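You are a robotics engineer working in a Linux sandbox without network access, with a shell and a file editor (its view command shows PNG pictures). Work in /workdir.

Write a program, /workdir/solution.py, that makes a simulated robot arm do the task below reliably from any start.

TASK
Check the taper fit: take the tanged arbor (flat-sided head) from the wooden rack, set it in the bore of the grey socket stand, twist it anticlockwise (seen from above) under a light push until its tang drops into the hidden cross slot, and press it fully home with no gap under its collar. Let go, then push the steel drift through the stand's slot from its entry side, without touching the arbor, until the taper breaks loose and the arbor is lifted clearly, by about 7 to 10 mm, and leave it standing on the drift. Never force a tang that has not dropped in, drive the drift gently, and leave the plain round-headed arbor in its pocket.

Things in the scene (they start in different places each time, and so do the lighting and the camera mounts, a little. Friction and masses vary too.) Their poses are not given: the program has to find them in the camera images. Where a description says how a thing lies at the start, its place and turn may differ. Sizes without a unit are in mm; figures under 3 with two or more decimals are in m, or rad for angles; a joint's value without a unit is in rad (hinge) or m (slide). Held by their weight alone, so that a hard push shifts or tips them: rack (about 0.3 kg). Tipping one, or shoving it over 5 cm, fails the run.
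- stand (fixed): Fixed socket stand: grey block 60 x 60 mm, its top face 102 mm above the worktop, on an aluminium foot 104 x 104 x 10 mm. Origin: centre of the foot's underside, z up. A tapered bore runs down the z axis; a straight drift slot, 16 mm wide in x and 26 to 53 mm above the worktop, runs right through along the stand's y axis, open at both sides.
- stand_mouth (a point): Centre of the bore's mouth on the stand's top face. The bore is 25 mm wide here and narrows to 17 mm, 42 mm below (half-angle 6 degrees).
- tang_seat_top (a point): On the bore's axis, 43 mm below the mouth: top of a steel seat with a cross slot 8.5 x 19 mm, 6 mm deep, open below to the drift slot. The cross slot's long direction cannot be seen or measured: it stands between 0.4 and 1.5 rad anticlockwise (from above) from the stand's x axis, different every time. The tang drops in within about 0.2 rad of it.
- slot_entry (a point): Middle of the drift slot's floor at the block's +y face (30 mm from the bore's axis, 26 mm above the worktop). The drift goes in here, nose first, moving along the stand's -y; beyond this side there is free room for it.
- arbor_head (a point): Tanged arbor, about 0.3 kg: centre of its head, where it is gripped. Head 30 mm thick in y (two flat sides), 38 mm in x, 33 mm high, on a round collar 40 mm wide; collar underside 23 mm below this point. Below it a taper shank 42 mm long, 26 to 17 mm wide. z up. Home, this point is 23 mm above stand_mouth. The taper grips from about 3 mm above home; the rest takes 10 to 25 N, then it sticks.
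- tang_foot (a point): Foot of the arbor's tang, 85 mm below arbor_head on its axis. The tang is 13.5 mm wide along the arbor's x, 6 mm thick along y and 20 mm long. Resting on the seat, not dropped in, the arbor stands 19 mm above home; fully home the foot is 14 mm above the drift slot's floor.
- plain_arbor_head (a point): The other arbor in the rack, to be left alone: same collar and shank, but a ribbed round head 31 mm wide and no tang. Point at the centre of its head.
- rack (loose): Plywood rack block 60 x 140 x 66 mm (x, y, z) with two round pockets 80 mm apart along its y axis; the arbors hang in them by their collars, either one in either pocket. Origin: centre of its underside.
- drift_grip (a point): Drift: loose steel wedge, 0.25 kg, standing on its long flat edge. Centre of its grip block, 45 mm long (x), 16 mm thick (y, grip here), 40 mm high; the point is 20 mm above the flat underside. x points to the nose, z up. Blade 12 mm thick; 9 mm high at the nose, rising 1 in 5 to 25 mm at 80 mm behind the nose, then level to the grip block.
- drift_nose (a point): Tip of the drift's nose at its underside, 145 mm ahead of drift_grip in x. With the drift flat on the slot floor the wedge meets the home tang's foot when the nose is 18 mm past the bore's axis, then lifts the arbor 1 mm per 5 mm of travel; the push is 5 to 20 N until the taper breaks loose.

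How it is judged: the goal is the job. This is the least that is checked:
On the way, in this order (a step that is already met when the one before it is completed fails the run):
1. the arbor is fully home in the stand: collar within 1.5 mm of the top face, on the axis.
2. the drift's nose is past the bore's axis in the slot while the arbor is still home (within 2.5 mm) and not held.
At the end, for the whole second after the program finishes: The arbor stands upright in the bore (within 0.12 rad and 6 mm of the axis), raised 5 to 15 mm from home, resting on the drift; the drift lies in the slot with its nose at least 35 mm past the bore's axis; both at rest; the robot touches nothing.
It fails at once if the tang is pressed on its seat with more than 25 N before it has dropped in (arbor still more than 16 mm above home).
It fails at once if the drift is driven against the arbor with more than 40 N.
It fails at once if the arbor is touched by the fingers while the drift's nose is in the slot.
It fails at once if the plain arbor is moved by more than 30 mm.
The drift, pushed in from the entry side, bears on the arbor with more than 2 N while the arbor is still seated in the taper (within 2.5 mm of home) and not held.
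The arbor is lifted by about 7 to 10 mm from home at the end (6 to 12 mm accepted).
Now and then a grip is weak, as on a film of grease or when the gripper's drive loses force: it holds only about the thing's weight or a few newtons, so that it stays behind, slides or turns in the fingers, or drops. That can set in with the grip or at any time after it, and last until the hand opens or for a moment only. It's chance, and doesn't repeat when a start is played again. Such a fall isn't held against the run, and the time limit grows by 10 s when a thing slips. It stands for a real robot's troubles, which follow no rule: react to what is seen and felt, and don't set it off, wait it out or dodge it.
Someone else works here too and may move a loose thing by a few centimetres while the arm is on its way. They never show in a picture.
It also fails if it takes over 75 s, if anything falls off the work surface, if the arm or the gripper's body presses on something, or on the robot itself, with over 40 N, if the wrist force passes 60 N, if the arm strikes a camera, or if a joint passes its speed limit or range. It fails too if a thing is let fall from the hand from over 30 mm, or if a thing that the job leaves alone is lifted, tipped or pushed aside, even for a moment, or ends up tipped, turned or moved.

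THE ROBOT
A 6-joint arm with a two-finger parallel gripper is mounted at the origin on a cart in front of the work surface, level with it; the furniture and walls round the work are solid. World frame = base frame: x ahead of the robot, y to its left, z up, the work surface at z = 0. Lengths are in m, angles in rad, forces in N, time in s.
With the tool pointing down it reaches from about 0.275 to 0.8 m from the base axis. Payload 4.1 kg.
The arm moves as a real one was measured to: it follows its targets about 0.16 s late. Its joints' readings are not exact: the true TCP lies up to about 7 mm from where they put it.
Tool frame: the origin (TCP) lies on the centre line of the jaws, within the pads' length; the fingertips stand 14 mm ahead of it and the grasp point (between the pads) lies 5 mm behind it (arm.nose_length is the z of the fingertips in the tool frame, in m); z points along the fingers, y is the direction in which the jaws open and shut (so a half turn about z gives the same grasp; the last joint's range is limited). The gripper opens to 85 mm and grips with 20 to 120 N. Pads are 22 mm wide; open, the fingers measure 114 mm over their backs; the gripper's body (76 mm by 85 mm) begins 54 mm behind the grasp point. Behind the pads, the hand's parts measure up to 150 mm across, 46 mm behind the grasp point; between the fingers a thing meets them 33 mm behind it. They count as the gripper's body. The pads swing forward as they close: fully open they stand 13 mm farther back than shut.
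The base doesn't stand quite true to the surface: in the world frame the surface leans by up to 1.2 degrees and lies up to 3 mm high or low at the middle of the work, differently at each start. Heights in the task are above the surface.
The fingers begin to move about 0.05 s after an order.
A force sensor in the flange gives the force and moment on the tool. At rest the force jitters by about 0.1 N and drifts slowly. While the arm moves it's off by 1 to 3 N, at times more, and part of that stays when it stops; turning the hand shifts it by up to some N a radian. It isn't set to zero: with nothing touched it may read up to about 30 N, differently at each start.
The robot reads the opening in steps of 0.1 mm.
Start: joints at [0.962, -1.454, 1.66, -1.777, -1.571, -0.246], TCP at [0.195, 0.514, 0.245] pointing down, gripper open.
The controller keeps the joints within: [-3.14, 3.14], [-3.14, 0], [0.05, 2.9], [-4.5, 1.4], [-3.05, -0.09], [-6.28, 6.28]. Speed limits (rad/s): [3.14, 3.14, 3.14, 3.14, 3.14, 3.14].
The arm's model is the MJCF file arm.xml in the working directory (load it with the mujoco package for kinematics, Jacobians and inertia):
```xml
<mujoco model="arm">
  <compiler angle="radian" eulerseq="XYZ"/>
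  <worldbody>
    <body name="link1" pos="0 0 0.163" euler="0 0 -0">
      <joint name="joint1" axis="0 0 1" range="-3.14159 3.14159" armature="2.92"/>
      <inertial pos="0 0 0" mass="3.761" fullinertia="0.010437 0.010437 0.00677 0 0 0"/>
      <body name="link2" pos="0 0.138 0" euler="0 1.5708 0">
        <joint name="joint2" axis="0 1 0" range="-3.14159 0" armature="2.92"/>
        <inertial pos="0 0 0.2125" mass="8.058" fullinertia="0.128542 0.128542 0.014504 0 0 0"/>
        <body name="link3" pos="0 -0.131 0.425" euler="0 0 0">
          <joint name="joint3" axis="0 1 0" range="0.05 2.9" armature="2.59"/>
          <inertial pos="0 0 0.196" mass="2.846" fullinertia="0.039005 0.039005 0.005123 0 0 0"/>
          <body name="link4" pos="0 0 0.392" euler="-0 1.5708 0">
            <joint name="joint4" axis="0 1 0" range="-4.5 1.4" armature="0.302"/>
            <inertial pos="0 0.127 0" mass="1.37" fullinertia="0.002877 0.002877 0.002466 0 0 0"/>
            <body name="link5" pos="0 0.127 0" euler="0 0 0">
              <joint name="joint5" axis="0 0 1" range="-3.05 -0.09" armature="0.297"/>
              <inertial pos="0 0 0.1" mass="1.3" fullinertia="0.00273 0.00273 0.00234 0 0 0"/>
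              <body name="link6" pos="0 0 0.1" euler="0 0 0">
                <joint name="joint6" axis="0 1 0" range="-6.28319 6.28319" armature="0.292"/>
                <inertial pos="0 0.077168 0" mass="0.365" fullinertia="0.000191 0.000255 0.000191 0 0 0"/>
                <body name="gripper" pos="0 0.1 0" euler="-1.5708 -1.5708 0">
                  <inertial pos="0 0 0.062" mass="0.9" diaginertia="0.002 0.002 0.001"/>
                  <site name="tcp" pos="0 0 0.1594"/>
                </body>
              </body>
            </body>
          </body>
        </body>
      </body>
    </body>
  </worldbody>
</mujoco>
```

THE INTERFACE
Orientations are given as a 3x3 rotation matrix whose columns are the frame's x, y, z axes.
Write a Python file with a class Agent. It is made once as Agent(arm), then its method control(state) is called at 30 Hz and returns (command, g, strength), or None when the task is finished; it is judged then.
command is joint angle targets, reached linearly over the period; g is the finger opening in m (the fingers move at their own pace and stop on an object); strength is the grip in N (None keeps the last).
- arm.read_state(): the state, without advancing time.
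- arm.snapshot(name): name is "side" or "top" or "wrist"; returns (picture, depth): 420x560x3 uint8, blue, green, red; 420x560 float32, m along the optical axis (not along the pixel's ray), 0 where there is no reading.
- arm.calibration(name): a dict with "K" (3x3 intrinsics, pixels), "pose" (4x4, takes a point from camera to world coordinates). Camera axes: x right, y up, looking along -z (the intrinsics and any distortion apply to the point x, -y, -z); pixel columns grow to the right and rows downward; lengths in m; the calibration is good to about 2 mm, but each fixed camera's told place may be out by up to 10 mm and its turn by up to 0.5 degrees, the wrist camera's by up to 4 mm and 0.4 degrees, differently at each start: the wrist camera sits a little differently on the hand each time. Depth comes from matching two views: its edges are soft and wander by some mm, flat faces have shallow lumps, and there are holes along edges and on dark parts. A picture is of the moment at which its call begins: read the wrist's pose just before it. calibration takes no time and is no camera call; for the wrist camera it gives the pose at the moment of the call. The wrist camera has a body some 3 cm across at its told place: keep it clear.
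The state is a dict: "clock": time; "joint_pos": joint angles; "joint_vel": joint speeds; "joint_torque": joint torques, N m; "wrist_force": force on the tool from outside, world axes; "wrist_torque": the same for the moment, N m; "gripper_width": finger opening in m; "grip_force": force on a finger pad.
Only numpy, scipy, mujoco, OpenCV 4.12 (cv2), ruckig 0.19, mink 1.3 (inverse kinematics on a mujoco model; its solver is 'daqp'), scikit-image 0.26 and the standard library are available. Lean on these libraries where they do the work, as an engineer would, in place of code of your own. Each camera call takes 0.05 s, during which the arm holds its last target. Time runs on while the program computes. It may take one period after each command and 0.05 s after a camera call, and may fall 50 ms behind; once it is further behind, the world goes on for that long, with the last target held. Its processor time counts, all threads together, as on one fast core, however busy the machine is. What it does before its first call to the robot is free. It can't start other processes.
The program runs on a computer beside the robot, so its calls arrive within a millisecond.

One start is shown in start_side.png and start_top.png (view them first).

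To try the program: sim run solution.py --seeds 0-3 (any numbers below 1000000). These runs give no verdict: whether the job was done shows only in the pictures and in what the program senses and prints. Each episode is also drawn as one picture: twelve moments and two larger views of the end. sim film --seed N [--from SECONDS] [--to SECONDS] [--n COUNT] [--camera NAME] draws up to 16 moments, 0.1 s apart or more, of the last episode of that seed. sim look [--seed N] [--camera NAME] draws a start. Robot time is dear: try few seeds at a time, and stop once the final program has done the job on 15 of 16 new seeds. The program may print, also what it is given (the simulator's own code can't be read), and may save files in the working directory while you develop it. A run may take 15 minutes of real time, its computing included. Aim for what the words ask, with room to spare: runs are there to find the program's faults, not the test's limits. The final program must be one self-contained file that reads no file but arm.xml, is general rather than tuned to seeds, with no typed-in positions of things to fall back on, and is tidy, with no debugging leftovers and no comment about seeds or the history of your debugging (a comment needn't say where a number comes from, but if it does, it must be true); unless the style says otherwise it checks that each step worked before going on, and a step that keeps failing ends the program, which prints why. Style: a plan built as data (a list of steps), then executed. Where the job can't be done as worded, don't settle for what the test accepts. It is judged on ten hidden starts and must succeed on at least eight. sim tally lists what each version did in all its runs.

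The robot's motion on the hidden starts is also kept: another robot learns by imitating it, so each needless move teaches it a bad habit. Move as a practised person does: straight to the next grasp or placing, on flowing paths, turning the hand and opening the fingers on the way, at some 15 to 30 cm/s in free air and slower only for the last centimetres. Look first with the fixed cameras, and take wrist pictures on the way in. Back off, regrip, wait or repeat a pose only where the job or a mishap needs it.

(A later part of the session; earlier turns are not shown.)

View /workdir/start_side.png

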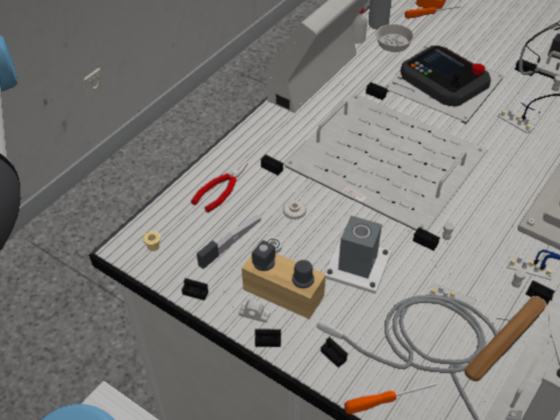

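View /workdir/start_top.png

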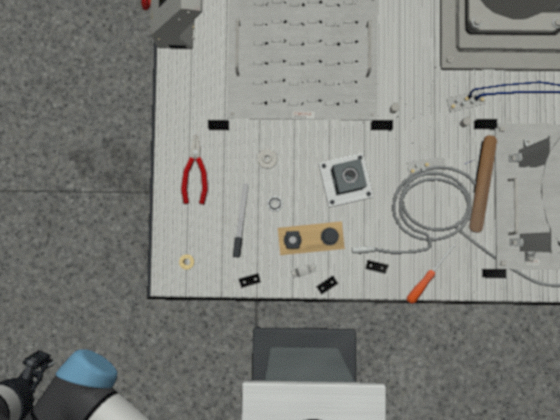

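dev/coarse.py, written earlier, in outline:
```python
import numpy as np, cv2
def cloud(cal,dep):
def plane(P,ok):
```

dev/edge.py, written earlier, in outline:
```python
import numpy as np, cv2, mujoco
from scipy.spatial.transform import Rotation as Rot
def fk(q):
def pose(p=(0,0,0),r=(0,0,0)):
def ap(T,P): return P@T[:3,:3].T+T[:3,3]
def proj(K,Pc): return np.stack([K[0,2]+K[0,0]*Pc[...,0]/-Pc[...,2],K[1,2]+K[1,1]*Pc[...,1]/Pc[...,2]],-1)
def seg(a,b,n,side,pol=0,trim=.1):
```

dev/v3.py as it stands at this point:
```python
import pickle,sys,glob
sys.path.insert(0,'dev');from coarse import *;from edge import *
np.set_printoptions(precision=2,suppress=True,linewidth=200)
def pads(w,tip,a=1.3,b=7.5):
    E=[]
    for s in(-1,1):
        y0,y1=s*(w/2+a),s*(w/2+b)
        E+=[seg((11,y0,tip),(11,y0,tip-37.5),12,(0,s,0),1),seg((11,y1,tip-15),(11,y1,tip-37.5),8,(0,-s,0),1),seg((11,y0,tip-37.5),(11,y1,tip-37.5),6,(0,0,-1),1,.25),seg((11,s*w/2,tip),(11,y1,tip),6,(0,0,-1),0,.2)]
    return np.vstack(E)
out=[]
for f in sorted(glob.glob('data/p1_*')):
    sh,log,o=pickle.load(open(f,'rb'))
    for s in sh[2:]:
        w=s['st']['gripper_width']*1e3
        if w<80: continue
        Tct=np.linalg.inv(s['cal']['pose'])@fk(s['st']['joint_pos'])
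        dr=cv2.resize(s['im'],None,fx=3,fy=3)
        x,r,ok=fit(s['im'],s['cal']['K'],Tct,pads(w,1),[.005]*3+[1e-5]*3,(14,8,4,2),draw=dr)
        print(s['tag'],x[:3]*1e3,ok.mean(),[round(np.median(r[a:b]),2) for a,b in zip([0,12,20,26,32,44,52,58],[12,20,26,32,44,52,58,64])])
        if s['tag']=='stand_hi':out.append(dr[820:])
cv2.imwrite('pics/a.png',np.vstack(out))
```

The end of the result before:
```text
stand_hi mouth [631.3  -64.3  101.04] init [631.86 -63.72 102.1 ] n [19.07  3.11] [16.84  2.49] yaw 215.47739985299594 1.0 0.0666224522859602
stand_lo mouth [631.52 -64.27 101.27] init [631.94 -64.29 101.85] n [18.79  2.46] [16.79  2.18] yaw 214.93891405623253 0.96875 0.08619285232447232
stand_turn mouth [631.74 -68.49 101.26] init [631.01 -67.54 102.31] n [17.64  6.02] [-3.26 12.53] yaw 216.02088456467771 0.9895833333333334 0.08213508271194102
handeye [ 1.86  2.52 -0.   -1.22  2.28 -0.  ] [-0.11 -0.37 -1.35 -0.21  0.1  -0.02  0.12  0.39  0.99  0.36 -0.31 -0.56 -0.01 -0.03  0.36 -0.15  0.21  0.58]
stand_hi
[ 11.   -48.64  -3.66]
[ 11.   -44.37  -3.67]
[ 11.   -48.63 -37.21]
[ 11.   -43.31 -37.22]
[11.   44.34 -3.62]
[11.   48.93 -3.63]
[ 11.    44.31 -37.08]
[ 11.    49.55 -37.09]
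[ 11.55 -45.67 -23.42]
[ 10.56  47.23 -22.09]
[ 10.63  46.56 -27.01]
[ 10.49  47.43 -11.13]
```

```bash
cd /workdir; cat > dev/v3.py <<'E'
import pickle,sys,glob,time
sys.path.insert(0,'dev');from coarse import *;from edge import *
np.set_printoptions(precision=2,suppress=True,linewidth=200)
def pads(w,tip=-3.6,a=1.7,b=6.6,L=33.5):
    E=[]
    for s in(-1,1):
        y0,y1=s*(w/2+a),s*(w/2+b)
        E+=[seg((11,y0,tip),(11,y0,tip-L),12,(0,s,0),1),seg((11,y1,tip-15),(11,y1,tip-L),8,(0,-s,0),1),seg((11,y0,tip-L),(11,y1,tip-L),6,(0,0,-1),1,.25),seg((11,s*w/2,tip),(11,y1,tip),6,(0,0,-1),0,.2)]
    return np.vstack(E)
def search(im,K,T,E):
    g=cv2.GaussianBlur(np.log(im.mean(2,dtype=np.float32)+15),(0,0),1.2)
    a=np.arange(-5,5.1,1)*1e-3;G=np.stack(np.meshgrid(a,a,a),-1).reshape(-1,1,3)
    u=proj(K,ap(T,E[:,:3]+G));n=proj(K,ap(T,E[:,:3]+1e-3*E[:,6:9]))-proj(K,ap(T,E[:,:3]));n*=1.5/np.linalg.norm(n,axis=1)[:,None]
    f=lambda p:cv2.remap(g,p.astype(np.float32),None,cv2.INTER_LINEAR)
    d=f(u+n)-f(u-n);d=np.where(E[:,9]==0,abs(d),d);return G[np.argmax(np.clip(d,-.4,.4).sum(1)),0]
HE=pickle.load(open('data/he.pkl','rb'))
L=[]
for f in sorted(glob.glob('data/p0_*')):
    d=pickle.load(open(f,'rb'));L.append((dict(tag=f,st=d['state'],cal=d['wrist'][0],im=d['wrist'][1]),np.zeros(6)))
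for f in sorted(glob.glob('data/p1_*')):
    sh,log,o=pickle.load(open(f,'rb'));L+=[(s,HE[f]) for s in sh[2:] if s['st']['gripper_width']>.08 and 'mv' not in s['tag']]
for s,h in L:
        w=s['st']['gripper_width']*1e3
        Tct=np.linalg.inv(s['cal']['pose'])@fk(s['st']['joint_pos'])@np.linalg.inv(pose(h[:3],h[3:]))
        E=pads(w);t=time.time();g=search(s['im'],s['cal']['K'],Tct,E);t=time.time()-t
        x,r,ok=fit(s['im'],s['cal']['K'],Tct@pose(g),E,[.005]*3+[1e-5]*3,(4,2,2))
        print(s['tag'][:12].ljust(12),w.__round__(1),g*1e3,(g+x[:3])*1e3,ok.mean().round(2),np.array([np.median(r[a:b]) for a,b in zip([0,12,20,26,32,44,52,58],[12,20,26,32,44,52,58,64])]),round(t,3))
E
python dev/v3.py
```

```text
data/p0_0_99 85.4 [-3.  1.  2.] [-3.55  0.56  2.52] 1.0 [ 0.01  1.05  0.05  0.99  0.02  0.9  -1.8  -0.36] 0.025
data/p0_1_98 85.4 [-2. -2.  1.] [-2.17 -2.51  1.2 ] 1.0 [ 0.06  0.83 -0.61  0.06  0.04  0.89  0.04  0.98] 0.015
data/p0_2_98 85.4 [0. 0. 0.] [-0.21  0.33  0.16] 1.0 [ 0.07  0.75 -0.72  0.49  0.09  0.89 -0.07  0.15] 0.014
data/p0_3_98 85.4 [-3.  2.  1.] [-2.69  1.56  0.72] 1.0 [ 0.09  0.76 -1.57 -0.72  0.11  1.07  0.05  1.09] 0.015
data/p0_4_10 85.4 [2. 1. 4.] [2.2  1.04 3.87] 1.0 [ 0.04  0.87 -0.04  0.44  0.1   0.8  -1.38 -0.85] 0.016
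data/p0_5_10 85.4 [0. 0. 5.] [-0.05  0.27  5.26] 1.0 [ 0.06  0.73 -1.13 -0.46  0.03  0.91 -0.02  0.36] 0.015
start        85.4 [0. 0. 1.] [-0.32 -0.01  1.04] 1.0 [ 0.08  0.78 -0.35  0.43  0.08  0.71  0.04  1.11] 0.016
rack_hi      85.0 [0. 0. 1.] [-0.3  -0.02  1.15] 1.0 [ 0.08  0.66 -0.4   0.48  0.06  0.81  0.02  0.78] 0.015
rack_lo      85.0 [0. 0. 1.] [-0.33 -0.    1.17] 0.98 [ 0.1   0.76 -0.32  0.62  0.06  0.87  0.07  0.88] 0.059
stand_hi     85.0 [0. 0. 1.] [-0.28  0.01  1.11] 1.0 [ 0.12  0.69 -0.35  0.53  0.16  0.69  0.02  0.84] 0.015
stand_lo     85.0 [0. 0. 1.] [-0.27  0.03  1.07] 1.0 [ 0.12  0.66 -0.32  0.39  0.12  0.71  0.04  0.72] 0.015
stand_turn   85.0 [0. 0. 1.] [-0.23  0.03  1.06] 1.0 [ 0.18  0.53 -0.42  0.23  0.23  0.48 -0.01  0.61] 0.015
drift_hi     85.0 [0. 0. 1.] [-0.3  -0.03  1.09] 1.0 [ 0.14  0.67 -0.34  0.6   0.05  0.89  0.07  0.94] 0.015
drift_lo     85.0 [0. 0. 1.] [-0.27 -0.04  1.07] 1.0 [ 0.24  0.61 -0.33  0.57  0.04  0.87  0.04  0.91] 0.015
start        85.4 [0. 0. 0.] [-0.33 -0.25 -0.05] 1.0 [ 0.06  0.76  0.05  1.18  0.1   0.76 -0.17  0.31] 0.015
rack_hi      85.0 [0. 0. 0.] [-0.37 -0.27  0.19] 1.0 [ 0.06  0.92  0.07  0.86  0.    0.99 -0.38  0.08] 0.017
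rack_lo      85.0 [0. 0. 0.] [-0.17 -0.1  -0.05] 1.0 [ 0.05  0.84  0.02  0.51  0.75  0.09 -0.42  0.24] 0.012
stand_hi     85.0 [0. 0. 0.] [-0.28 -0.17  0.08] 1.0 [ 0.05  0.9   0.07  0.63  0.36  0.47 -0.37  0.11] 0.012
stand_lo     85.0 [0. 0. 0.] [-0.34 -0.26  0.14] 1.0 [ 0.11  0.78  0.09  0.85  0.05  0.99 -0.32  0.02] 0.013
stand_turn   85.0 [0. 0. 0.] [-0.17 -0.13 -0.04] 1.0 [ 0.1   0.72  0.02  0.54  0.88  0.3  -0.4   0.23] 0.014
drift_hi     85.0 [0. 0. 0.] [-0.15 -0.09 -0.09] 1.0 [ 0.09  0.89  0.02  0.73  0.88  0.19 -0.41  0.41] 0.014
drift_lo     85.0 [0. 0. 0.] [-0.19 -0.07 -0.07] 1.0 [ 0.04  0.98  0.05  0.75  0.92  0.07 -0.36  0.61] 0.014
start        85.4 [0. 0. 2.] [-0.3  -0.37  2.47] 1.0 [ 0.01  1.02  0.04  0.95  0.01  1.03 -1.35 -0.07] 0.013
rack_hi      85.0 [0. 0. 2.] [-0.18 -0.33  2.52] 1.0 [ 0.18  0.96 -0.03  0.43  0.14  0.68 -1.56 -0.5 ] 0.013
rack_lo      85.0 [0. 0. 2.] [-0.21 -0.34  2.58] 1.0 [ 0.09  0.95 -0.08  0.39  0.1   0.75 -1.63 -0.83] 0.013
stand_hi     85.0 [0. 0. 2.] [-0.24 -0.33  2.62] 0.98 [ 0.04  1.13 -0.07  0.4   0.06  0.84 -1.64 -0.72] 0.012
stand_lo     85.0 [0. 0. 2.] [-0.23 -0.37  2.6 ] 1.0 [ 0.08  0.91 -0.05  0.43  0.06  0.83 -1.61 -0.6 ] 0.013
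stand_turn   85.0 [0. 0. 2.] [-0.25 -0.35  2.58] 1.0 [ 0.03  1.08 -0.03  0.72  0.03  0.93 -1.57 -0.26] 0.013
drift_hi     85.0 [0. 0. 2.] [-0.25 -0.36  2.54] 1.0 [ 0.02  1.03  0.04  0.71  0.02  0.97 -1.4  -0.26] 0.013
drift_lo     85.0 [0. 0. 2.] [-0.27 -0.34  2.57] 1.0 [ 0.03  1.18  0.04  0.75  0.02  0.87 -1.53 -0.22] 0.013
```

```bash
cd /workdir; cat > dev/v7.py <<'E'
import pickle,sys,glob
sys.path.insert(0,'dev');from coarse import *;from edge import *
np.set_printoptions(precision=1,suppress=True,linewidth=200)
for f,t in zip(sorted(glob.glob('data/p1_*')),(None,1.4,13.8)):
    sh,log,o=pickle.load(open(f,'rb'))
    if t:
        st=min(log,key=lambda l:abs(l[0]['clock']-t))[0];print('tcp at move',fk(st['joint_pos'])[:3,3]*1e3,np.array(o['drift'][:2])*1e3)
    for s in sh[4:9]:
        P=cloud(s['cal'],s['dep']);ok=s['dep']>0.15;pl=plane(P,ok);H=P[...,2]-(P[...,:2]@pl[:2]+pl[2])
        m=ok&(H>.09)&(H<.12)&(np.hypot(P[...,0]-o['rack'][0],P[...,1]-o['rack'][1])<.08);g=s['im'].mean(2);m&=g>np.percentile(g[m],93);c=np.median(P[m],0)
        r=np.hypot(P[...,0]-c[0],P[...,1]-c[1]);md=lambda m:np.median(H[m&ok])*1e3
        print(s['tag'],c*1e3,np.array([md((r<.005)&(H>.1)),md((r<.013)&(r>.009)&(H>.1)),md((r<.019)&(H>.068)&(H<.078)),md((r<.06)&(H>.06)&(H<.07))]))
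E
python dev/v7.py
```

```text
rack_hi_mv [457.    3.  111.5] [109.9 106.5  73.7  66.7]
rack_hi_mv [458.8   3.2 111.8] [110.  106.5  73.9  66.5]
rack_hi [459.1   3.1 111.7] [109.9 106.5  74.   66.5]
rack_lo [459.3   3.1 111.5] [109.6 106.3  73.7  66.4]
stand_hi_mv [458.9   3.5 111.8] [110.1 106.4  73.5  66.6]
tcp at move [282.3 309.9 232.5] [491.4 181.1]
rack_hi_mv [419.2   7.2 105. ] [110.5 107.2  73.9  66.8]
rack_hi_mv [421.1   7.  104.8] [110.3 107.   74.9  66.9]
rack_hi [422.2   7.4 105.6] [110.8 107.2  74.2  66.9]
rack_lo [422.3   7.4 105.5] [110.4 106.9  73.8  66.8]
stand_hi_mv [422.4   7.8 105.3] [110.6 107.   73.8  67. ]
tcp at move [528.9  60.2 174.2] [512.6 160.1]
rack_hi_mv [485.8   6.4  99.2] [106.  106.3  72.3  66.8]
rack_hi_mv [505.1  -0.6 107.1] [110.2 106.9  74.3  66.8]
rack_hi [505.7   1.8 107. ] [110.4 106.9  74.   66.7]
rack_lo [505.7   2.2 107.1] [110.3 106.8  73.7  66.6]
stand_hi_mv [506.3   2.3 106.6] [110.4 106.8  74.   66.9]
```

```bash
cd /workdir; cat > solution.py <<'E'
"""Taper-fit check: seat the tanged arbor in the stand, then break it loose with the drift.

The job is the list PLAN at the end of this file. Each step is a generator that yields once per
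control period, checks its own result and raises Mishap if it did not work.
Lengths are in metres, except in the shape tables, which are in millimetres.
"""
from collections import Counter, deque, namedtuple
from itertools import product

import numpy as np
import cv2
import mink
import mujoco
import ruckig
from scipy.spatial.transform import Rotation

cv2.setNumThreads(1)

MM = 1e-3
DT = 1 / 30
inv = np.linalg.inv

# Heights of the stand above the worktop, and of the arbor's head centre.
STAND_TOP = 102 * MM
SLOT_FLOOR = 26 * MM
HEAD_IN_RACK = 89 * MM
HEAD_HOME = STAND_TOP + 23 * MM
HEAD_ON_SEAT = HEAD_HOME + 19 * MM
TANG_REACH = 85 * MM
TWIST_FROM, TWIST_TO = 0.1, 1.7

# The drift: its frame is on its underside, below the centre of the grip block.
NOSE = 145 * MM
NOSE_AT_TANG = 18 * MM
WEDGE = 5
LIFT = 8.5 * MM


class Mishap(Exception):
    """A step did not work; `resume` names the step to go on from (None: the job is lost)."""

    def __init__(self, why, resume=None):
        super().__init__(why)
        self.resume = resume


# ---------------------------------------------------------------------------------- geometry

def poses(coords):
    """Rows of (x, y, z, yaw, pitch, roll) as 4x4 matrices."""
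    coords = np.asarray(coords, float)
    T = np.zeros(coords.shape[:-1] + (4, 4))
    T[..., :3, :3] = Rotation.from_euler("ZYX", coords[..., 3:]).as_matrix()
    T[..., :3, 3] = coords[..., :3]
    T[..., 3, 3] = 1
    return T


def pose(x=0, y=0, z=0, yaw=0, pitch=0, roll=0):
    return poses([x, y, z, yaw, pitch, roll])


def grid(x=(0,), y=(0,), z=(0,), yaw=(0,), pitch=(0,), roll=(0,)):
    return poses(list(product(x, y, z, yaw, pitch, roll)))


def span(half, count):
    return np.linspace(-half, half, count)


def wrap(angle, period=2 * np.pi):
    return (angle + period / 2) % period - period / 2


def coords(T, near_yaw=0.0):
    c = np.r_[T[:3, 3], Rotation.from_matrix(T[:3, :3]).as_euler("ZYX")]
    c[3] = near_yaw + wrap(c[3] - near_yaw)
    return c


def carry(T, points):
    """Points (n, 3) through one transform or a stack of them."""
    return points @ np.swapaxes(T[..., :3, :3], -1, -2) + T[..., None, :3, 3]


def unit(v):
    return v / np.linalg.norm(v, axis=-1, keepdims=True)


# Tool poses in the frames of the things. The hand leans back over the drift, which keeps the
# wrist camera clear of the arbor and lets it see the nose.
ARBOR_GRASP = pose(roll=np.pi)
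DRIFT_GRASP = pose(x=6 * MM, z=23 * MM, pitch=-0.65, roll=np.pi)


# ------------------------------------------------------------------------------------ shapes
# An edge sample is (point, tangent, direction across, +1 if that side is the brighter or 0 if
# unknown); a face sample is (point, normal). `solid` points lie on a thing's upper surfaces and
# `air` points in the free space beside it.

Shape = namedtuple("Shape", "solid air edges faces")


def line(a, b, count, across, brighter=0, trim=0.1):
    a, b = np.array(a, float), np.array(b, float)
    points = a + np.linspace(trim, 1 - trim, count)[:, None] * (b - a)
    return np.c_[points * MM, np.tile(np.r_[unit(b - a), across, brighter], (count, 1))]


def bright_disc(radius, z, count):
    angle = np.arange(count) * 2 * np.pi / count
    c, s, o = np.cos(angle), np.sin(angle), np.zeros(count)
    return np.c_[radius * MM * c, radius * MM * s, o + z * MM, -s, c, o, -c, -s, o, o + 1]


def dots(xs, ys, zs):
    return np.array(list(product(xs, ys, zs)), float) * MM


def facing(points, normal=(0, 0, 1)):
    return np.c_[points, np.tile(unit(np.array(normal, float)), (len(points), 1))]


def pad_shape(width):
    """The grey side strips of the two pads in the tool frame, with the jaws wide open."""
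    x, tip, heel = 10.8, -1.3, -34.8
    edges = []
    for s in (-1, 1):
        inner, outer = s * (width / MM / 2 + 1.8), s * (width / MM / 2 + 6.45)
        edges += [line((x, inner, tip), (x, inner, heel), 12, (0, s, 0), 1),
                  line((x, outer, tip - 15), (x, outer, heel), 8, (0, -s, 0), 1),
                  line((x, inner, heel), (x, outer, heel), 6, (0, 0, -1), 1, 0.25),
                  line((x, inner, tip), (x, outer, tip), 6, (0, 0, -1), 0, 0.2)]
    return Shape(None, None, np.vstack(edges), np.empty((0, 6)))


def stand_shape(eye):
    """The stand, with the edges of its block that show from the point `eye` in its frame."""
    edges, faces = [], [facing(dots((-22, 22), (-22, -8, 8, 22), (102,)))]
    turns = [pose(yaw=k * np.pi / 2)[:3, :3] for k in range(4)]
    shows = [R[:, 0] @ eye > 33 * MM for R in turns]
    for k, R in enumerate(turns):
        edges.append(line(R @ (30, -30, 102), R @ (30, 30, 102), 14, R[:, 0]))
        if R[:, 0] @ eye > 45 * MM:
            edges.append(line(R @ (30, -30, 10), R @ (30, 30, 10), 12, R[:, 0], 1))
            faces.append(facing(dots((38, 45), (-24, -8, 8, 24), (10,)) @ R.T))
        if shows[k] != shows[(k + 1) % 4]:
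            outward = R[:, 1] if shows[k] else R[:, 0]
            edges.append(line(R @ (30, 30, 10), R @ (30, 30, 102), 16, outward, 1, 0.03))
    return Shape(STAND.solid, STAND.air, np.vstack(edges), np.vstack(faces))


STAND = Shape(
    solid=np.vstack([dots((-24, 24), (-24, -8, 8, 24), (102,)), dots((-8, 8), (-24, 24), (102,)),
                     dots((-44, 44), (-25, 25), (10,)), dots((-25, 25), (-44, 44), (10,))]),
    air=np.vstack([dots((-37, 37), (-24, 0, 24), (96,)), dots((-24, 0, 24), (-37, 37), (96,))]),
    edges=None, faces=None)

RACK = Shape(
    solid=np.vstack([dots((-23, 23), (-63, -15, 0, 15, 63), (66,)), dots((0,), (0,), (66,)),
                     dots((-6, 6), (-46, -34, 34, 46), (104,))]),
    air=np.vstack([dots((-39, 39), (-60, -20, 20, 60), (55,)), dots((-20, 20), (-79, 79), (55,))]),
    edges=None, faces=None)

STUD = bright_disc(7.35, 20.5, 24)
ARBOR = Shape(
    solid=np.vstack([dots((-15, 15), (-11, 0, 11), (17,)), dots((-3, 3), (-3, 3), (20.5,))]),
    air=np.vstack([dots((-22, 22), (-10, 10), (14,)), dots((-14, 0, 14), (-18, 18), (14,))]),
    edges=np.vstack([STUD] + [line((-19, 14.3 * s, 16), (19, 14.3 * s, 16), 8, (0, s, 0), 0, 0.2)
                              for s in (-1, 1)]),
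    faces=facing(dots((-3, 0, 3), (-3, 0, 3), (20.5,))))


def blade_top(xs, ys=(0,)):
    return np.array([(x, y, min(25, 9 + (145 - x) / WEDGE)) for x in xs for y in ys]) * MM


DRIFT = Shape(
    solid=np.vstack([dots((-17, -8, 0, 8, 17), (-3, 3), (40,)),
                     blade_top(range(35, 140, 17), (-2.5, 2.5))]),
    air=np.vstack([dots((-12, 12), (-17, 17), (28,)), dots((-31,), (0,), (28,)),
                   dots((32,), (0,), (36,)), dots((45, 75, 105), (-15, 15), (12,))]),
    edges=np.vstack([line((145, -6, 9), (145, 6, 9), 6, (1, 0, 0), 0, 0.2)]
                    + [e for s in (-1, 1) for e in (
                        line((65, 6 * s, 25), (145, 6 * s, 9), 16, (0, s, 0), 0, 0.04),
                        line((28, 6 * s, 25), (65, 6 * s, 25), 8, (0, s, 0)),
                        line((22.1 * s, -8, 39), (22.1 * s, 8, 39), 5, (s, 0, 0), 0, 0.3))]),
    faces=np.vstack([facing(blade_top(range(72, 140, 6)), (1, 0, WEDGE)),
                     facing(blade_top(range(36, 62, 5))),
                     facing(dots(range(-14, 15, 7), (0,), (40,)))]))


# ------------------------------------------------------------------------------------ vision

class View:
    """One picture with depth, and the camera's pose in the world when it was taken."""

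    def __init__(self, picture, depth, K, camera, tool):
        self.picture = picture.astype(np.float32)
        self.depth = cv2.medianBlur(depth, 3)
        self.K, self.camera, self.tool = K, camera, tool

    def project(self, points):
        """Pixels of points given in the camera's frame."""
        z = np.maximum(-points[..., 2], 1e-3)
        return np.stack([self.K[0, 2] + self.K[0, 0] * points[..., 0] / z,
                         self.K[1, 2] - self.K[1, 1] * points[..., 1] / z], -1)

    @staticmethod
    def sample(image, pixels, mode=cv2.INTER_LINEAR):
        return cv2.remap(image, np.atleast_3d(pixels.astype(np.float32).T).T, None, mode)

    def brightness(self, T, points):
        return self.sample(self.picture, self.project(carry(inv(self.camera) @ T, points))).mean()

    def cloud(self, frame, step):
        """Measured points in the given frame, from every step-th pixel."""
        d = self.depth[::step, ::step]
        v, u = np.nonzero(d)
        d = d[v, u]
        rays = np.c_[(u * step - self.K[0, 2]) / self.K[0, 0],
                     (self.K[1, 2] - v * step) / self.K[1, 1], -np.ones(len(d))]
        return carry(inv(frame) @ self.camera, rays * d[:, None])

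    def worktop(self, guess, band):
        """A frame whose xy plane is the worktop, close to the frame `guess`."""
        p = self.cloud(guess, 6)
        reach = np.hypot(p[:, 0], p[:, 1])
        p = p[(abs(p[:, 2]) < 0.03) & (reach > 0.275) & (reach < 0.8)]
        if len(p) < 300:
            return guess
        counts, levels = np.histogram(p[:, 2], 30)
        A = np.c_[p[:, :2], np.ones(len(p))]
        plane = np.array([0, 0, levels[np.argmax(counts)] + 1 * MM])
        for tolerance in np.linspace(0.007, band, 6):
            near = abs(p[:, 2] - A @ plane) < tolerance
            plane = np.linalg.lstsq(A[near], p[near, 2], rcond=None)[0]
        return guess @ pose(z=plane[2], pitch=-plane[0], roll=plane[1])

    def match(self, shape, candidates, tolerance):
        """The candidate pose that best explains the depth picture, and its score (0 to 1)."""
        n = len(shape.solid)
        p = carry((inv(self.camera) @ candidates).astype(np.float32),
                  np.vstack([shape.solid, shape.air]).astype(np.float32))
        d = self.sample(self.depth, self.project(p), cv2.INTER_NEAREST)
        beyond = d + p[..., 2]
        agree = np.c_[np.exp(-np.square(beyond[:, :n] / tolerance)), beyond[:, n:] > 0]
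        agree = np.where(d > 0, agree, 0.4)
        score = 0.65 * agree[:, :n].mean(1) + 0.35 * agree[:, n:].mean(1)
        return candidates[np.argmax(score)], score.max()

    def find(self, shape, bench, top, yaws, tolerance, near=None, radius=0.07, origin=0.0):
        """Search for an upright thing whose top is at the height `top` above the bench."""
        p = self.cloud(bench, 3)
        reach = np.hypot(p[:, 0], p[:, 1])
        keep = (abs(p[:, 2] - top) < 1.5 * tolerance) & (reach > 0.275) & (reach < 0.8)
        if near is not None:
            keep &= np.linalg.norm(p[:, :2] - (inv(bench) @ near)[:2, 3], axis=1) < radius
        if not keep.any():
            return None, 0.0
        cells = np.unique(np.round(p[keep, :2] / tolerance), axis=0) * tolerance
        cells = cells[::1 + len(cells) * len(yaws) // 30000]
        candidates = np.tile(grid(z=(origin,), yaw=yaws), (len(cells), 1, 1, 1))
        candidates[..., :2, 3] = cells[:, None]
        T, _ = self.match(shape, bench @ candidates.reshape(-1, 4, 4), tolerance)
        shift = span(tolerance, 7)
        return self.match(shape, T @ grid(shift, shift, yaw=span(yaws[1] - yaws[0], 7)), tolerance)

    def _edge_rows(self, T, edges, reach):
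        """For each edge sample: pixels to the nearest strong edge, and their gradient."""
        p = carry(T, edges[:, :3])
        u = self.project(p)
        J = np.stack([(self.project(p + 1e-4 * axis) - u) / 1e-4 for axis in T[:3, :3].T], -1)
        along = unit(np.einsum("nij,nj->ni", J, edges[:, 3:6]))
        normal = along[:, ::-1] * (-1, 1)
        normal *= np.sign(np.einsum("ni,nij,nj->n", normal, J, edges[:, 6:9]))[:, None]
        steps = np.arange(-reach - 1, reach + 1.1, 0.5)
        track = u[:, None] + steps[:, None] * normal[:, None]
        profile = sum(self.sample(self.picture, track + k * along[:, None], cv2.INTER_CUBIC)
                      for k in (-1, 0, 1)) / 3
        slope = profile[:, 2:] - profile[:, :-2]
        slope = np.where(edges[:, 9:], slope.mean(2), np.sqrt(np.square(slope).mean(2)))
        row, k = np.arange(len(u)), np.argmax(slope[:, 1:-1], 1) + 1
        a, b, c = slope[row, k - 1], slope[row, k], slope[row, k + 1]
        offset = steps[k + 1] + np.clip(0.25 * (a - c) / np.minimum(a - 2 * b + c, -1e-6), -0.5, 0.5)
        inside = ((u > reach + 2) & (u < np.array(self.depth.shape[::-1]) - reach - 3)).all(1)
        found = inside & (b > 2.5) & (b >= a) & (b >= c)
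        return offset, np.einsum("ni,nij->nj", normal, J), found, inside

    def _face_rows(self, T, faces, noise=1 * MM):
        """For each face sample: the measured surface's offset in units of noise, and its gradient."""
        p = carry(T, faces[:, :3])
        d = self.sample(self.depth, self.project(p), cv2.INTER_NEAREST).ravel()
        offset = np.einsum("ni,ni->n", p * (d / -p[:, 2] - 1)[:, None], faces[:, 3:] @ T[:3, :3].T)
        return offset / noise, faces[:, 3:] / noise, d > 0

    def refine(self, shape, T, freedom, reaches=(7, 4, 2, 2)):
        """Fit a pose to the picture's edges and the depth of faces.

        `freedom` is the expected error of T along and about its own axes. Returns the pose and
        the share of the edge samples in the picture that agree with it.
        """
        T = inv(self.camera) @ T
        points = np.vstack([shape.edges[:, :3], shape.faces[:, :3]])
        prior, moved = np.diag(1 / np.square(freedom)), np.zeros(6)
        for reach in reaches:
            offset, gradient, found, inside = self._edge_rows(T, shape.edges, reach)
            if len(shape.faces):
                offset, gradient, found = map(np.concatenate, zip(
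                    (offset, gradient, found), self._face_rows(T, shape.faces)))
            J = np.c_[gradient, np.cross(points, gradient)]
            x = np.zeros(6)
            for scale in np.linspace(reach, max(reach / 4, 0.7), 5):
                w = 4 * found / (1 + np.square((offset - J @ x) / scale)) ** 2
                x = np.linalg.solve(J.T @ (w[:, None] * J) + prior, J.T @ (w * offset) - prior @ moved)
            moved += x
            T = T @ pose(*x[:3], *x[:2:-1])
        agree = (found & (abs(offset - J @ x) < 0.8))[:len(inside)]
        return self.camera @ T, agree.sum() / max(inside.sum(), len(inside) / 4)

    def camera_from_pads(self, width):
        """The wrist camera's true pose in the tool frame, and the fit's quality."""
        shape = pad_shape(width)
        candidates = self.tool @ grid(*[span(5 * MM, 11)] * 3)
        T = inv(self.camera) @ candidates
        grey = cv2.GaussianBlur(np.log(self.picture.mean(2) + 15), (0, 0), 1.2)
        ahead, behind = (self.sample(grey, self.project(carry(
            T, shape.edges[:, :3] + s * 0.7 * MM * shape.edges[:, 6:9]))) for s in (1, -1))
        contrast = np.where(shape.edges[:, 9], ahead - behind, abs(ahead - behind))
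        best = candidates[np.argmax(np.clip(contrast, -0.4, 0.4).sum(1))]
        tool, quality = self.refine(shape, best, [4 * MM] * 3 + [0.003] * 3, (4, 2, 2))
        return inv(tool) @ self.camera, quality


# ------------------------------------------------------------------------------------ motion

class Ramp:
    """A jerk-limited trajectory of some coordinates, whose goal may change at any time."""

    def __init__(self, start, acceleration):
        n = len(start)
        self.planner, self.output = ruckig.Ruckig(n, DT), ruckig.OutputParameter(n)
        self.input = ruckig.InputParameter(n)
        self.input.synchronization = ruckig.Synchronization.Phase
        self.input.max_acceleration = acceleration
        self.input.max_jerk = [7 * a for a in acceleration]
        self.input.current_position = list(start)
        self.aim(start, [1.0] * n)

    now = property(lambda self: np.array(self.input.current_position))
    goal = property(lambda self: np.array(self.input.target_position))

    def aim(self, goal, speed):
        self.input.target_position, self.input.max_velocity = list(goal), list(speed)

    def shift(self, by):
        self.input.current_position = list(self.now + by)
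        self.input.target_position = list(self.goal + by)

    def halt(self, at):
        self.input.current_position = self.input.target_position = list(at)
        self.input.current_velocity = self.input.current_acceleration = [0.0] * len(at)

    def advance(self):
        self.planner.update(self.input, self.output)
        self.output.pass_to_input(self.input)


class Hand:
    """Moves the frame of the thing that is, or is about to be, held.

    Coordinates are (x, y, z, yaw, pitch, roll) in the bench frame, whose xy plane is the
    worktop. The height has its own ramp, so that lifts and descents blend with travel.
    """
    LEVEL = [0, 1, 3, 4, 5]

    def __init__(self, model):
        self.commanded, self.measured = mink.Configuration(model), mink.Configuration(model)
        self.task = mink.FrameTask("tcp", "site", position_cost=1.0, orientation_cost=0.3)
        self.limits = [mink.ConfigurationLimit(model),
                       mink.VelocityLimit(model, {f"joint{i}": 2.5 for i in range(1, 7)})]
        self.bench, self.grasp = np.eye(4), ARBOR_GRASP
        self.opening, self.strength = 85 * MM, 60

    def start(self, joints):
        self.commanded.update(joints)
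        self.sense(joints)
        c = coords(self.tool @ inv(self.grasp))
        self.level = Ramp(c[self.LEVEL], [0.8, 0.8, 4.0, 3.0, 3.0])
        self.height = Ramp(c[2:3], [0.8])

    def sense(self, joints):
        self.measured.update(joints)
        self.tool = self.measured.get_transform_frame_to_world("tcp", "site").as_matrix()

    now = property(lambda self: np.insert(self.level.now, 2, self.height.now))
    goal = property(lambda self: np.insert(self.level.goal, 2, self.height.goal))
    actual = property(lambda self: self.on_bench(self.tool @ inv(self.grasp)))

    def on_bench(self, T):
        return coords(inv(self.bench) @ T, self.level.now[2])

    def off_level(self):
        """How far the hand still has to travel, with turns counted at a radius of 0.1 m."""
        return np.linalg.norm((self.goal - self.actual)[self.LEVEL] * (1, 1, 0.1, 0.1, 0.1))

    def off_height(self):
        return abs(self.goal[2] - self.actual[2])

    def rebase(self, bench=None, grasp=None):
        """Describe the same tool pose by a new bench frame or a new grasp."""
        before = self.now
        tool = self.bench @ poses(before) @ self.grasp
        self.bench = self.bench if bench is None else bench
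        self.grasp = self.grasp if grasp is None else grasp
        self.nudge(self.on_bench(tool @ inv(self.grasp)) - before)

    def travel(self, c, speed=0.28, turn=1.5):
        """Head for the place and turn of the coordinates c; their height is ignored."""
        way = abs(c[:2] - self.now[:2]) + 1e-6
        speed *= way.max() / np.linalg.norm(way)
        self.level.aim(np.asarray(c)[self.LEVEL], [speed, speed, turn, turn, turn])

    def rise_to(self, z, speed=0.22):
        self.height.aim([z], [speed])

    def nudge(self, by):
        self.level.shift(by[self.LEVEL])
        self.height.shift(by[2:3])

    def halt(self):
        c = self.actual
        self.level.halt(c[self.LEVEL])
        self.height.halt(c[2:3])

    def command(self):
        self.level.advance()
        self.height.advance()
        self.task.set_target(mink.SE3.from_matrix(self.bench @ poses(self.now) @ self.grasp))
        for _ in range(2):
            speed = mink.solve_ik(self.commanded, [self.task], DT / 2, "daqp", 1e-9, limits=self.limits)
            self.commanded.integrate_inplace(speed, DT / 2)
        return self.commanded.q.copy(), self.opening, self.strength


# --------------------------------------------------------------------------------------- job

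UPRIGHT = [3 * MM, 3 * MM, 3 * MM, 0.001, 0.001, 0.1]


class Agent:
    def __init__(self, arm):
        self.arm = arm
        self.hand = Hand(mujoco.MjModel.from_xml_path("arm.xml"))
        self.forces = deque(maxlen=8)
        self.mount = None
        self.job = self.execute(PLAN)

    def control(self, state):
        self.state = state
        self.forces.append(np.array(state["wrist_force"]))
        self.hand.sense(state["joint_pos"])
        return self.hand.command() if next(self.job, "over") is None else None

    def execute(self, plan):
        names, failures, index = [step.name for step in plan], Counter(), 0
        while index < len(plan):
            step = plan[index]
            try:
                yield from step.action(self)
                index += 1
            except Mishap as mishap:
                failures[step.name] += 1
                print(f"{self.state['clock']:.1f} s, {step.name}: {mishap}")
                if mishap.resume is None or failures[step.name] >= step.tries:
                    print(f"Giving up at '{step.name}': {mishap}")
                    return
                index = names.index(mishap.resume)

    # ---- sensing

    def look(self, name="wrist"):
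        self.hand.sense(self.arm.read_state()["joint_pos"])
        told, tool = self.arm.calibration(name), self.hand.tool
        camera = tool @ self.mount if name == "wrist" and self.mount is not None else told["pose"]
        return View(*self.arm.snapshot(name), told["K"], camera, tool)

    def tare(self):
        self.zero = np.mean(self.forces, 0)

    def force(self):
        """The force on the tool since the last tare, along the bench's axes."""
        return (self.forces[-1] - self.zero) @ self.hand.bench[:3, :3]

    def see_stand(self, view, search=False):
        """Update the stand's pose, and level the bench frame by it. True if it was seen."""
        T, hand = self.stand, self.hand
        if search:
            for half, tolerance in ((24 * MM, 8 * MM), (4 * MM, 3 * MM)):
                T, _ = view.match(STAND, T @ grid(span(half, 11), span(half, 11),
                                                  yaw=span(6 * half, 7)), tolerance)
        shape = stand_shape((inv(T) @ view.camera)[:3, 3])
        T, quality = view.refine(shape, T, [4 * MM] * 3 + [0.006, 0.006, 0.05], (10, 6, 3, 2))
        if quality < 0.5:
            return False
        self.stand = T
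        hand.rebase(bench=T @ inv(pose(*hand.on_bench(T)[:2], 0, hand.on_bench(T)[3])))
        return True

    def see_arbor(self, view):
        """The tanged arbor's pose in the rack, or None."""
        hand = self.hand
        hand.rebase(bench=view.worktop(hand.bench, 1 * MM))
        T, score = view.find(ARBOR, hand.bench, HEAD_IN_RACK + 18 * MM, np.arange(12) * np.pi / 12,
                             4 * MM, self.arbor, 0.13, HEAD_IN_RACK)
        if score < 0.6:
            return None
        T, quality = view.refine(ARBOR, T, UPRIGHT)
        c, wanted = hand.on_bench(T), hand.on_bench(self.stand)[3] + TWIST_FROM
        turns = round((wanted - c[3]) / np.pi)
        return T @ pose(yaw=turns * np.pi) if quality > 0.5 else None

    def see_drift(self, view):
        """The pose of the drift standing on the worktop, or None."""
        hand = self.hand
        hand.rebase(bench=view.worktop(hand.bench, 1 * MM))
        yaws = hand.on_bench(self.drift)[3] + span(0.6, 21)
        T, score = view.find(DRIFT, hand.bench, 40 * MM, yaws, 4 * MM, self.drift, 0.09)
        return view.refine(DRIFT, T, UPRIGHT)[0] if score > 0.6 else None

    # ---- moving

    def until(self, done, timeout=8.0, limit=None):
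        """Keep moving until done(); stop on meeting more than `limit` N. True if done."""
        end = self.state["clock"] + timeout
        while not done():
            if limit and np.linalg.norm(self.force()) > limit:
                self.hand.halt()
                return False
            if self.state["clock"] > end:
                return False
            yield
        return True

    def pause(self, seconds):
        yield from self.until(lambda: False, seconds)

    def approach(self, name, see, hover, first_look):
        """Fly to `hover` above the thing self.<name>, correcting the course by wrist pictures."""
        hand, gate = self.hand, first_look
        for _ in range(6):
            c = hand.on_bench(getattr(self, name))
            hand.travel(c)
            yield from self.until(lambda: hand.off_level() < gate)
            seen = see(self.look())
            if seen is None and gate < first_look:
                return False
            if seen is not None:
                shift = np.linalg.norm(hand.on_bench(seen)[:2] - c[:2])
                setattr(self, name, seen)
                hand.travel(hand.on_bench(seen))
                hand.rise_to(hand.on_bench(seen)[2] + hover, 0.15)
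                if gate < first_look and shift < 6 * MM:
                    return True
            gate = 8 * MM
            yield
        return False

    def take(self, thing, thickness, strength):
        """Descend on the thing and close the jaws. True if they hold something that thick."""
        hand = self.hand
        self.tare()
        hand.rise_to(hand.on_bench(thing)[2], 0.15)
        if not (yield from self.until(lambda: hand.off_height() < 2 * MM, limit=12)):
            return False
        hand.opening, hand.strength = 0.0, strength
        widths = deque(maxlen=4)

        def closed():
            widths.append(self.state["gripper_width"])
            return len(widths) == 4 and np.ptp(widths) < 0.3 * MM and widths[-1] < thickness + 8 * MM

        yield from self.until(closed, 1.5)
        return abs(widths[-1] - thickness) < 3 * MM

    def let_go(self, opening):
        self.hand.opening = opening
        yield from self.until(lambda: self.state["gripper_width"] > opening - 12 * MM, 1.0)

    # ---- steps

    def survey(self):
        hand = self.hand
        hand.start(self.state["joint_pos"])
        self.mount, quality = self.look().camera_from_pads(self.state["gripper_width"])
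        if quality < 0.5:
            self.mount = None
            raise Mishap("the wrist camera cannot make out the pads", "survey")
        view = self.look("top")
        bench = view.worktop(np.eye(4), 3 * MM)
        found = {}
        for name, shape, top, yaws in (("stand", STAND, STAND_TOP, np.arange(6) * np.pi / 12),
                                       ("rack", RACK, 66 * MM, np.arange(12) * np.pi / 12),
                                       ("drift", DRIFT, 33 * MM, np.arange(48) * np.pi / 24)):
            found[name], score = view.find(shape, bench, top, yaws, 9 * MM)
            print(name, score, coords(found[name]).round(3))
            if score < 0.55:
                raise Mishap(f"the top camera does not show the {name}", "survey")

        def stud_contrast(T):
            return (view.brightness(T, dots((-2, 2), (-2, 2), (20,)))
                    - view.brightness(T, dots((-9, 9), (-8, 8), (17,))))

        pockets = [found["rack"] @ pose(y=y, z=HEAD_IN_RACK) for y in (-40 * MM, 40 * MM)]
        self.drift, self.arbor = found["drift"], max(pockets, key=stud_contrast)
        nose = self.drift @ (NOSE, 0, 0, 1)
        self.stand = max(found["stand"] @ grid(yaw=np.arange(4) * np.pi / 2),
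                         key=lambda T: (inv(T) @ nose)[1])
        hand.rebase(bench=bench)
        self.arbor = self.arbor @ pose(yaw=np.pi * round(
            (hand.on_bench(self.stand)[3] - hand.on_bench(self.arbor)[3]) / np.pi))
        yield

    def grip_arbor(self):
        hand = self.hand
        hand.rebase(grasp=ARBOR_GRASP)
        hand.opening = 58 * MM
        hand.rise_to(HEAD_IN_RACK + 85 * MM, 0.06)
        if not (yield from self.approach("arbor", self.see_arbor, 45 * MM, 0.07)):
            raise Mishap("the tanged arbor is not in the rack")
        if not (yield from self.take(self.arbor, 30 * MM, 80)):
            yield from self.let_go(58 * MM)
            raise Mishap("the jaws missed the arbor's head", "grip the arbor")

    def lift_arbor(self):
        hand = self.hand
        self.look()
        hand.rise_to(STAND_TOP + TANG_REACH + 15 * MM)
        yield from self.until(lambda: hand.actual[2] > TANG_REACH + 65 * MM)
        self.look()

    def over_bore(self, turn):
        c = self.hand.on_bench(self.stand)
        return np.r_[c[:3], c[3] + turn, 0, 0]

    def set_in_bore(self):
        hand = self.hand
        for gate in (0.04, 0.005):
            hand.travel(self.over_bore(TWIST_FROM))
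            yield from self.until(lambda: hand.off_level() < gate)
            view = self.look()
            print(self.see_stand(view, search=gate > 0.01))
            yield
        hand.travel(self.over_bore(TWIST_FROM))
        self.tare()
        hand.rise_to(HEAD_ON_SEAT + 3 * MM, 0.08)
        yield from self.until(lambda: hand.off_height() < 1 * MM, limit=10)
        print(self.see_stand(self.look()))
        hand.travel(self.over_bore(TWIST_FROM))
        yield from self.pause(0.3)
        self.tare()
        while self.force()[2] < 4 and hand.now[2] > HEAD_ON_SEAT - 4 * MM:
            hand.nudge(np.r_[0, 0, -2 * MM * DT, 0, 0, 0])
            yield
        yield from self.pause(0.5)

    def twist(self):
        hand = self.hand
        seat = hand.actual[2]
        hand.travel(self.over_bore(TWIST_TO), turn=0.3)
        while hand.actual[2] > seat - 1.0 * MM:
            f = self.force()[2]
            hand.nudge(np.r_[0, 0, -np.clip((5 - f) * 0.15 + (2 if f < 1.5 else 0), -3, 3) * MM * DT, 0, 0, 0])
            if hand.off_level() < 1 * MM:
                raise Mishap("no drop")
            yield
        hand.halt()
        self.see_stand(self.look())
        hand.travel(np.r_[self.over_bore(0)[:3], hand.now[3], 0, 0])

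    def press(self):
        hand = self.hand
        hand.rise_to(HEAD_HOME + 5 * MM, 0.015)
        if not (yield from self.until(lambda: hand.off_height() < 1 * MM, limit=12)):
            raise Mishap("stuck")
        while self.force()[2] < 32 and abs(self.force()[:2]).max() < 30:
            hand.nudge(np.r_[0, 0, -2 * MM * DT, 0, 0, 0])
            yield
        yield from self.pause(0.4)
        self.look()
        yield from self.let_go(52 * MM)
        hand.rise_to(HEAD_HOME + 55 * MM)
        yield from self.until(lambda: hand.actual[2] > HEAD_HOME + 35 * MM)
        self.look()

    def grip_drift(self):
        hand = self.hand
        hand.rebase(grasp=DRIFT_GRASP)
        hand.opening = 44 * MM
        hand.travel(hand.on_bench(self.drift))
        yield from self.until(lambda: hand.off_level() < 0.16)
        hand.rise_to(0.1, 0.1)
        if not (yield from self.approach("drift", self.see_drift, 45 * MM, 0.05)):
            raise Mishap("the drift is not where it was")
        if not (yield from self.take(self.drift, 16 * MM, 120)):
            raise Mishap("missed")

    def in_slot(self, past_axis):
        c = self.hand.on_bench(self.stand @ pose(y=NOSE - past_axis, yaw=-np.pi / 2))
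        return np.r_[c[:4], 0, 0]

    def carry_drift(self):
        hand = self.hand
        self.look()
        hand.rise_to(SLOT_FLOOR + 7 * MM, 0.15)
        yield from self.until(lambda: hand.actual[2] > 15 * MM)
        self.look()
        hand.travel(self.in_slot(-42 * MM))
        yield from self.until(lambda: hand.off_level() < 1 * MM)
        print(self.see_stand(self.look()))
        hand.travel(self.in_slot(-40 * MM))
        yield from self.pause(0.3)
        self.tare()
        hand.travel(self.in_slot(0), 0.05)
        yield from self.until(lambda: hand.off_level() < 1 * MM, limit=10)
        print(self.see_stand(self.look()))
        yield from self.pause(0.3)
        self.tare()
        while self.force()[2] < 1.5 and hand.now[2] > SLOT_FLOOR - 4 * MM:
            hand.nudge(np.r_[0, 0, -4 * MM * DT, 0, 0, 0])
            yield
        hand.travel(self.in_slot(NOSE_AT_TANG + WEDGE * LIFT), 0.008)
        yield from self.until(lambda: hand.off_level() < 0.5 * MM, 10, limit=30)
        self.look()
        yield from self.let_go(44 * MM)
        hand.rise_to(0.11)
        yield from self.until(lambda: hand.off_height() < 5 * MM)
        self.look()


Step = namedtuple("Step", "name action tries")

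PLAN = [
    Step("survey", Agent.survey, 3),
    Step("grip the arbor", Agent.grip_arbor, 3),
    Step("lift the arbor", Agent.lift_arbor, 3),
    Step("set it in the bore", Agent.set_in_bore, 3),
    Step("twist", Agent.twist, 3),
    Step("press", Agent.press, 3),
    Step("grip the drift", Agent.grip_drift, 3),
    Step("carry the drift", Agent.carry_drift, 3),
]
E
cat > dev/offline0.py <<'E'
import sys,pickle,glob,time;sys.path.insert(0,'.');sys.path.insert(0,'dev')
import numpy as np, solution as S
class Arm:
    def __init__(s,d):s.d=d
    def read_state(s):return s.d['state']
    def calibration(s,n):return s.d[n][0]
    def snapshot(s,n):return s.d[n][1:]
np.set_printoptions(precision=3,suppress=True,linewidth=200)
for f in sorted(glob.glob('data/p0_*')):
    d=pickle.load(open(f,'rb'));a=S.Agent(Arm(d));t=time.process_time();a.control(d['state']);print(time.process_time()-t,S.coords(a.arbor),S.coords(a.stand),a.mount[:3,3]*1e3)
E
python dev/offline0.py
```

```text
stand 0.7245748 [ 0.632 -0.127  0.007  0.436 -0.012  0.012]
rack 0.8646692 [ 0.519 -0.03   0.008  0.087 -0.007  0.016]
drift 0.8431399 [ 0.456  0.162  0.011  0.    -0.006  0.016]
5.999441784 [ 0.515  0.008  0.098  0.087 -0.007  0.016] [ 0.632 -0.127  0.007  0.436 -0.012  0.012] [  85.225   15.129 -127.354]
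stand 0.80382144 [ 0.627 -0.047 -0.009  1.571 -0.006  0.019]
rack 0.8425539 [ 0.447  0.057 -0.005  0.     0.019  0.006]
drift 0.8705261 [ 0.453  0.216 -0.005 -0.044  0.019  0.005]
6.027825744000001 [0.449 0.016 0.083 0.    0.019 0.006] [ 0.627 -0.047 -0.009  0.     0.019  0.006] [  83.482   18.336 -126.304]
stand 0.7920273 [ 0.631 -0.087  0.004  0.    -0.014  0.   ]
rack 0.8897569 [ 0.43  -0.04   0.001  0.262 -0.013 -0.003]
drift 0.88737345 [ 0.444  0.177  0.001  0.131 -0.014 -0.002]
8.799523650000001 [ 0.418 -0.001  0.09   0.262 -0.013 -0.003] [ 0.631 -0.087  0.004  0.    -0.014  0.   ] [  81.469   15.253 -125.428]
stand 0.65692234 [ 0.593 -0.121  0.011  0.262  0.003  0.011]
rack 0.82824814 [ 0.486 -0.078  0.012  0.087  0.005  0.01 ]
drift 0.7860729 [ 0.429  0.199  0.015 -0.349  0.009  0.008]
8.075784175000003 [ 0.483 -0.039  0.101  0.087  0.005  0.01 ] [ 0.593 -0.121  0.011  0.262  0.003  0.011] [  83.957   14.226 -125.714]
stand 0.7629776 [ 0.57  -0.083 -0.003  0.873 -0.009  0.013]
rack 0.8081354 [ 0.428 -0.077 -0.002  2.967 -0.006 -0.014]
drift 0.81087315 [0.436 0.165 0.002 0.175 0.001 0.016]
4.139139899999996 [ 0.421 -0.118  0.086 -0.175  0.006  0.014] [ 0.57  -0.083 -0.003 -0.698  0.013  0.009] [  79.032   14.495 -129.034]
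stand 0.7783113 [ 0.627 -0.116 -0.014  1.309  0.007  0.013]
rack 0.8804085 [ 0.438 -0.006 -0.012  0.087  0.014 -0.002]
drift 0.8268979 [ 0.572 -0.434 -0.012  2.88  -0.013  0.007]
11.669443548000004 [ 0.443 -0.046  0.077 -3.054 -0.014  0.002] [ 0.627 -0.116 -0.014  2.88  -0.013  0.007] [  81.138   15.4   -130.367]
```

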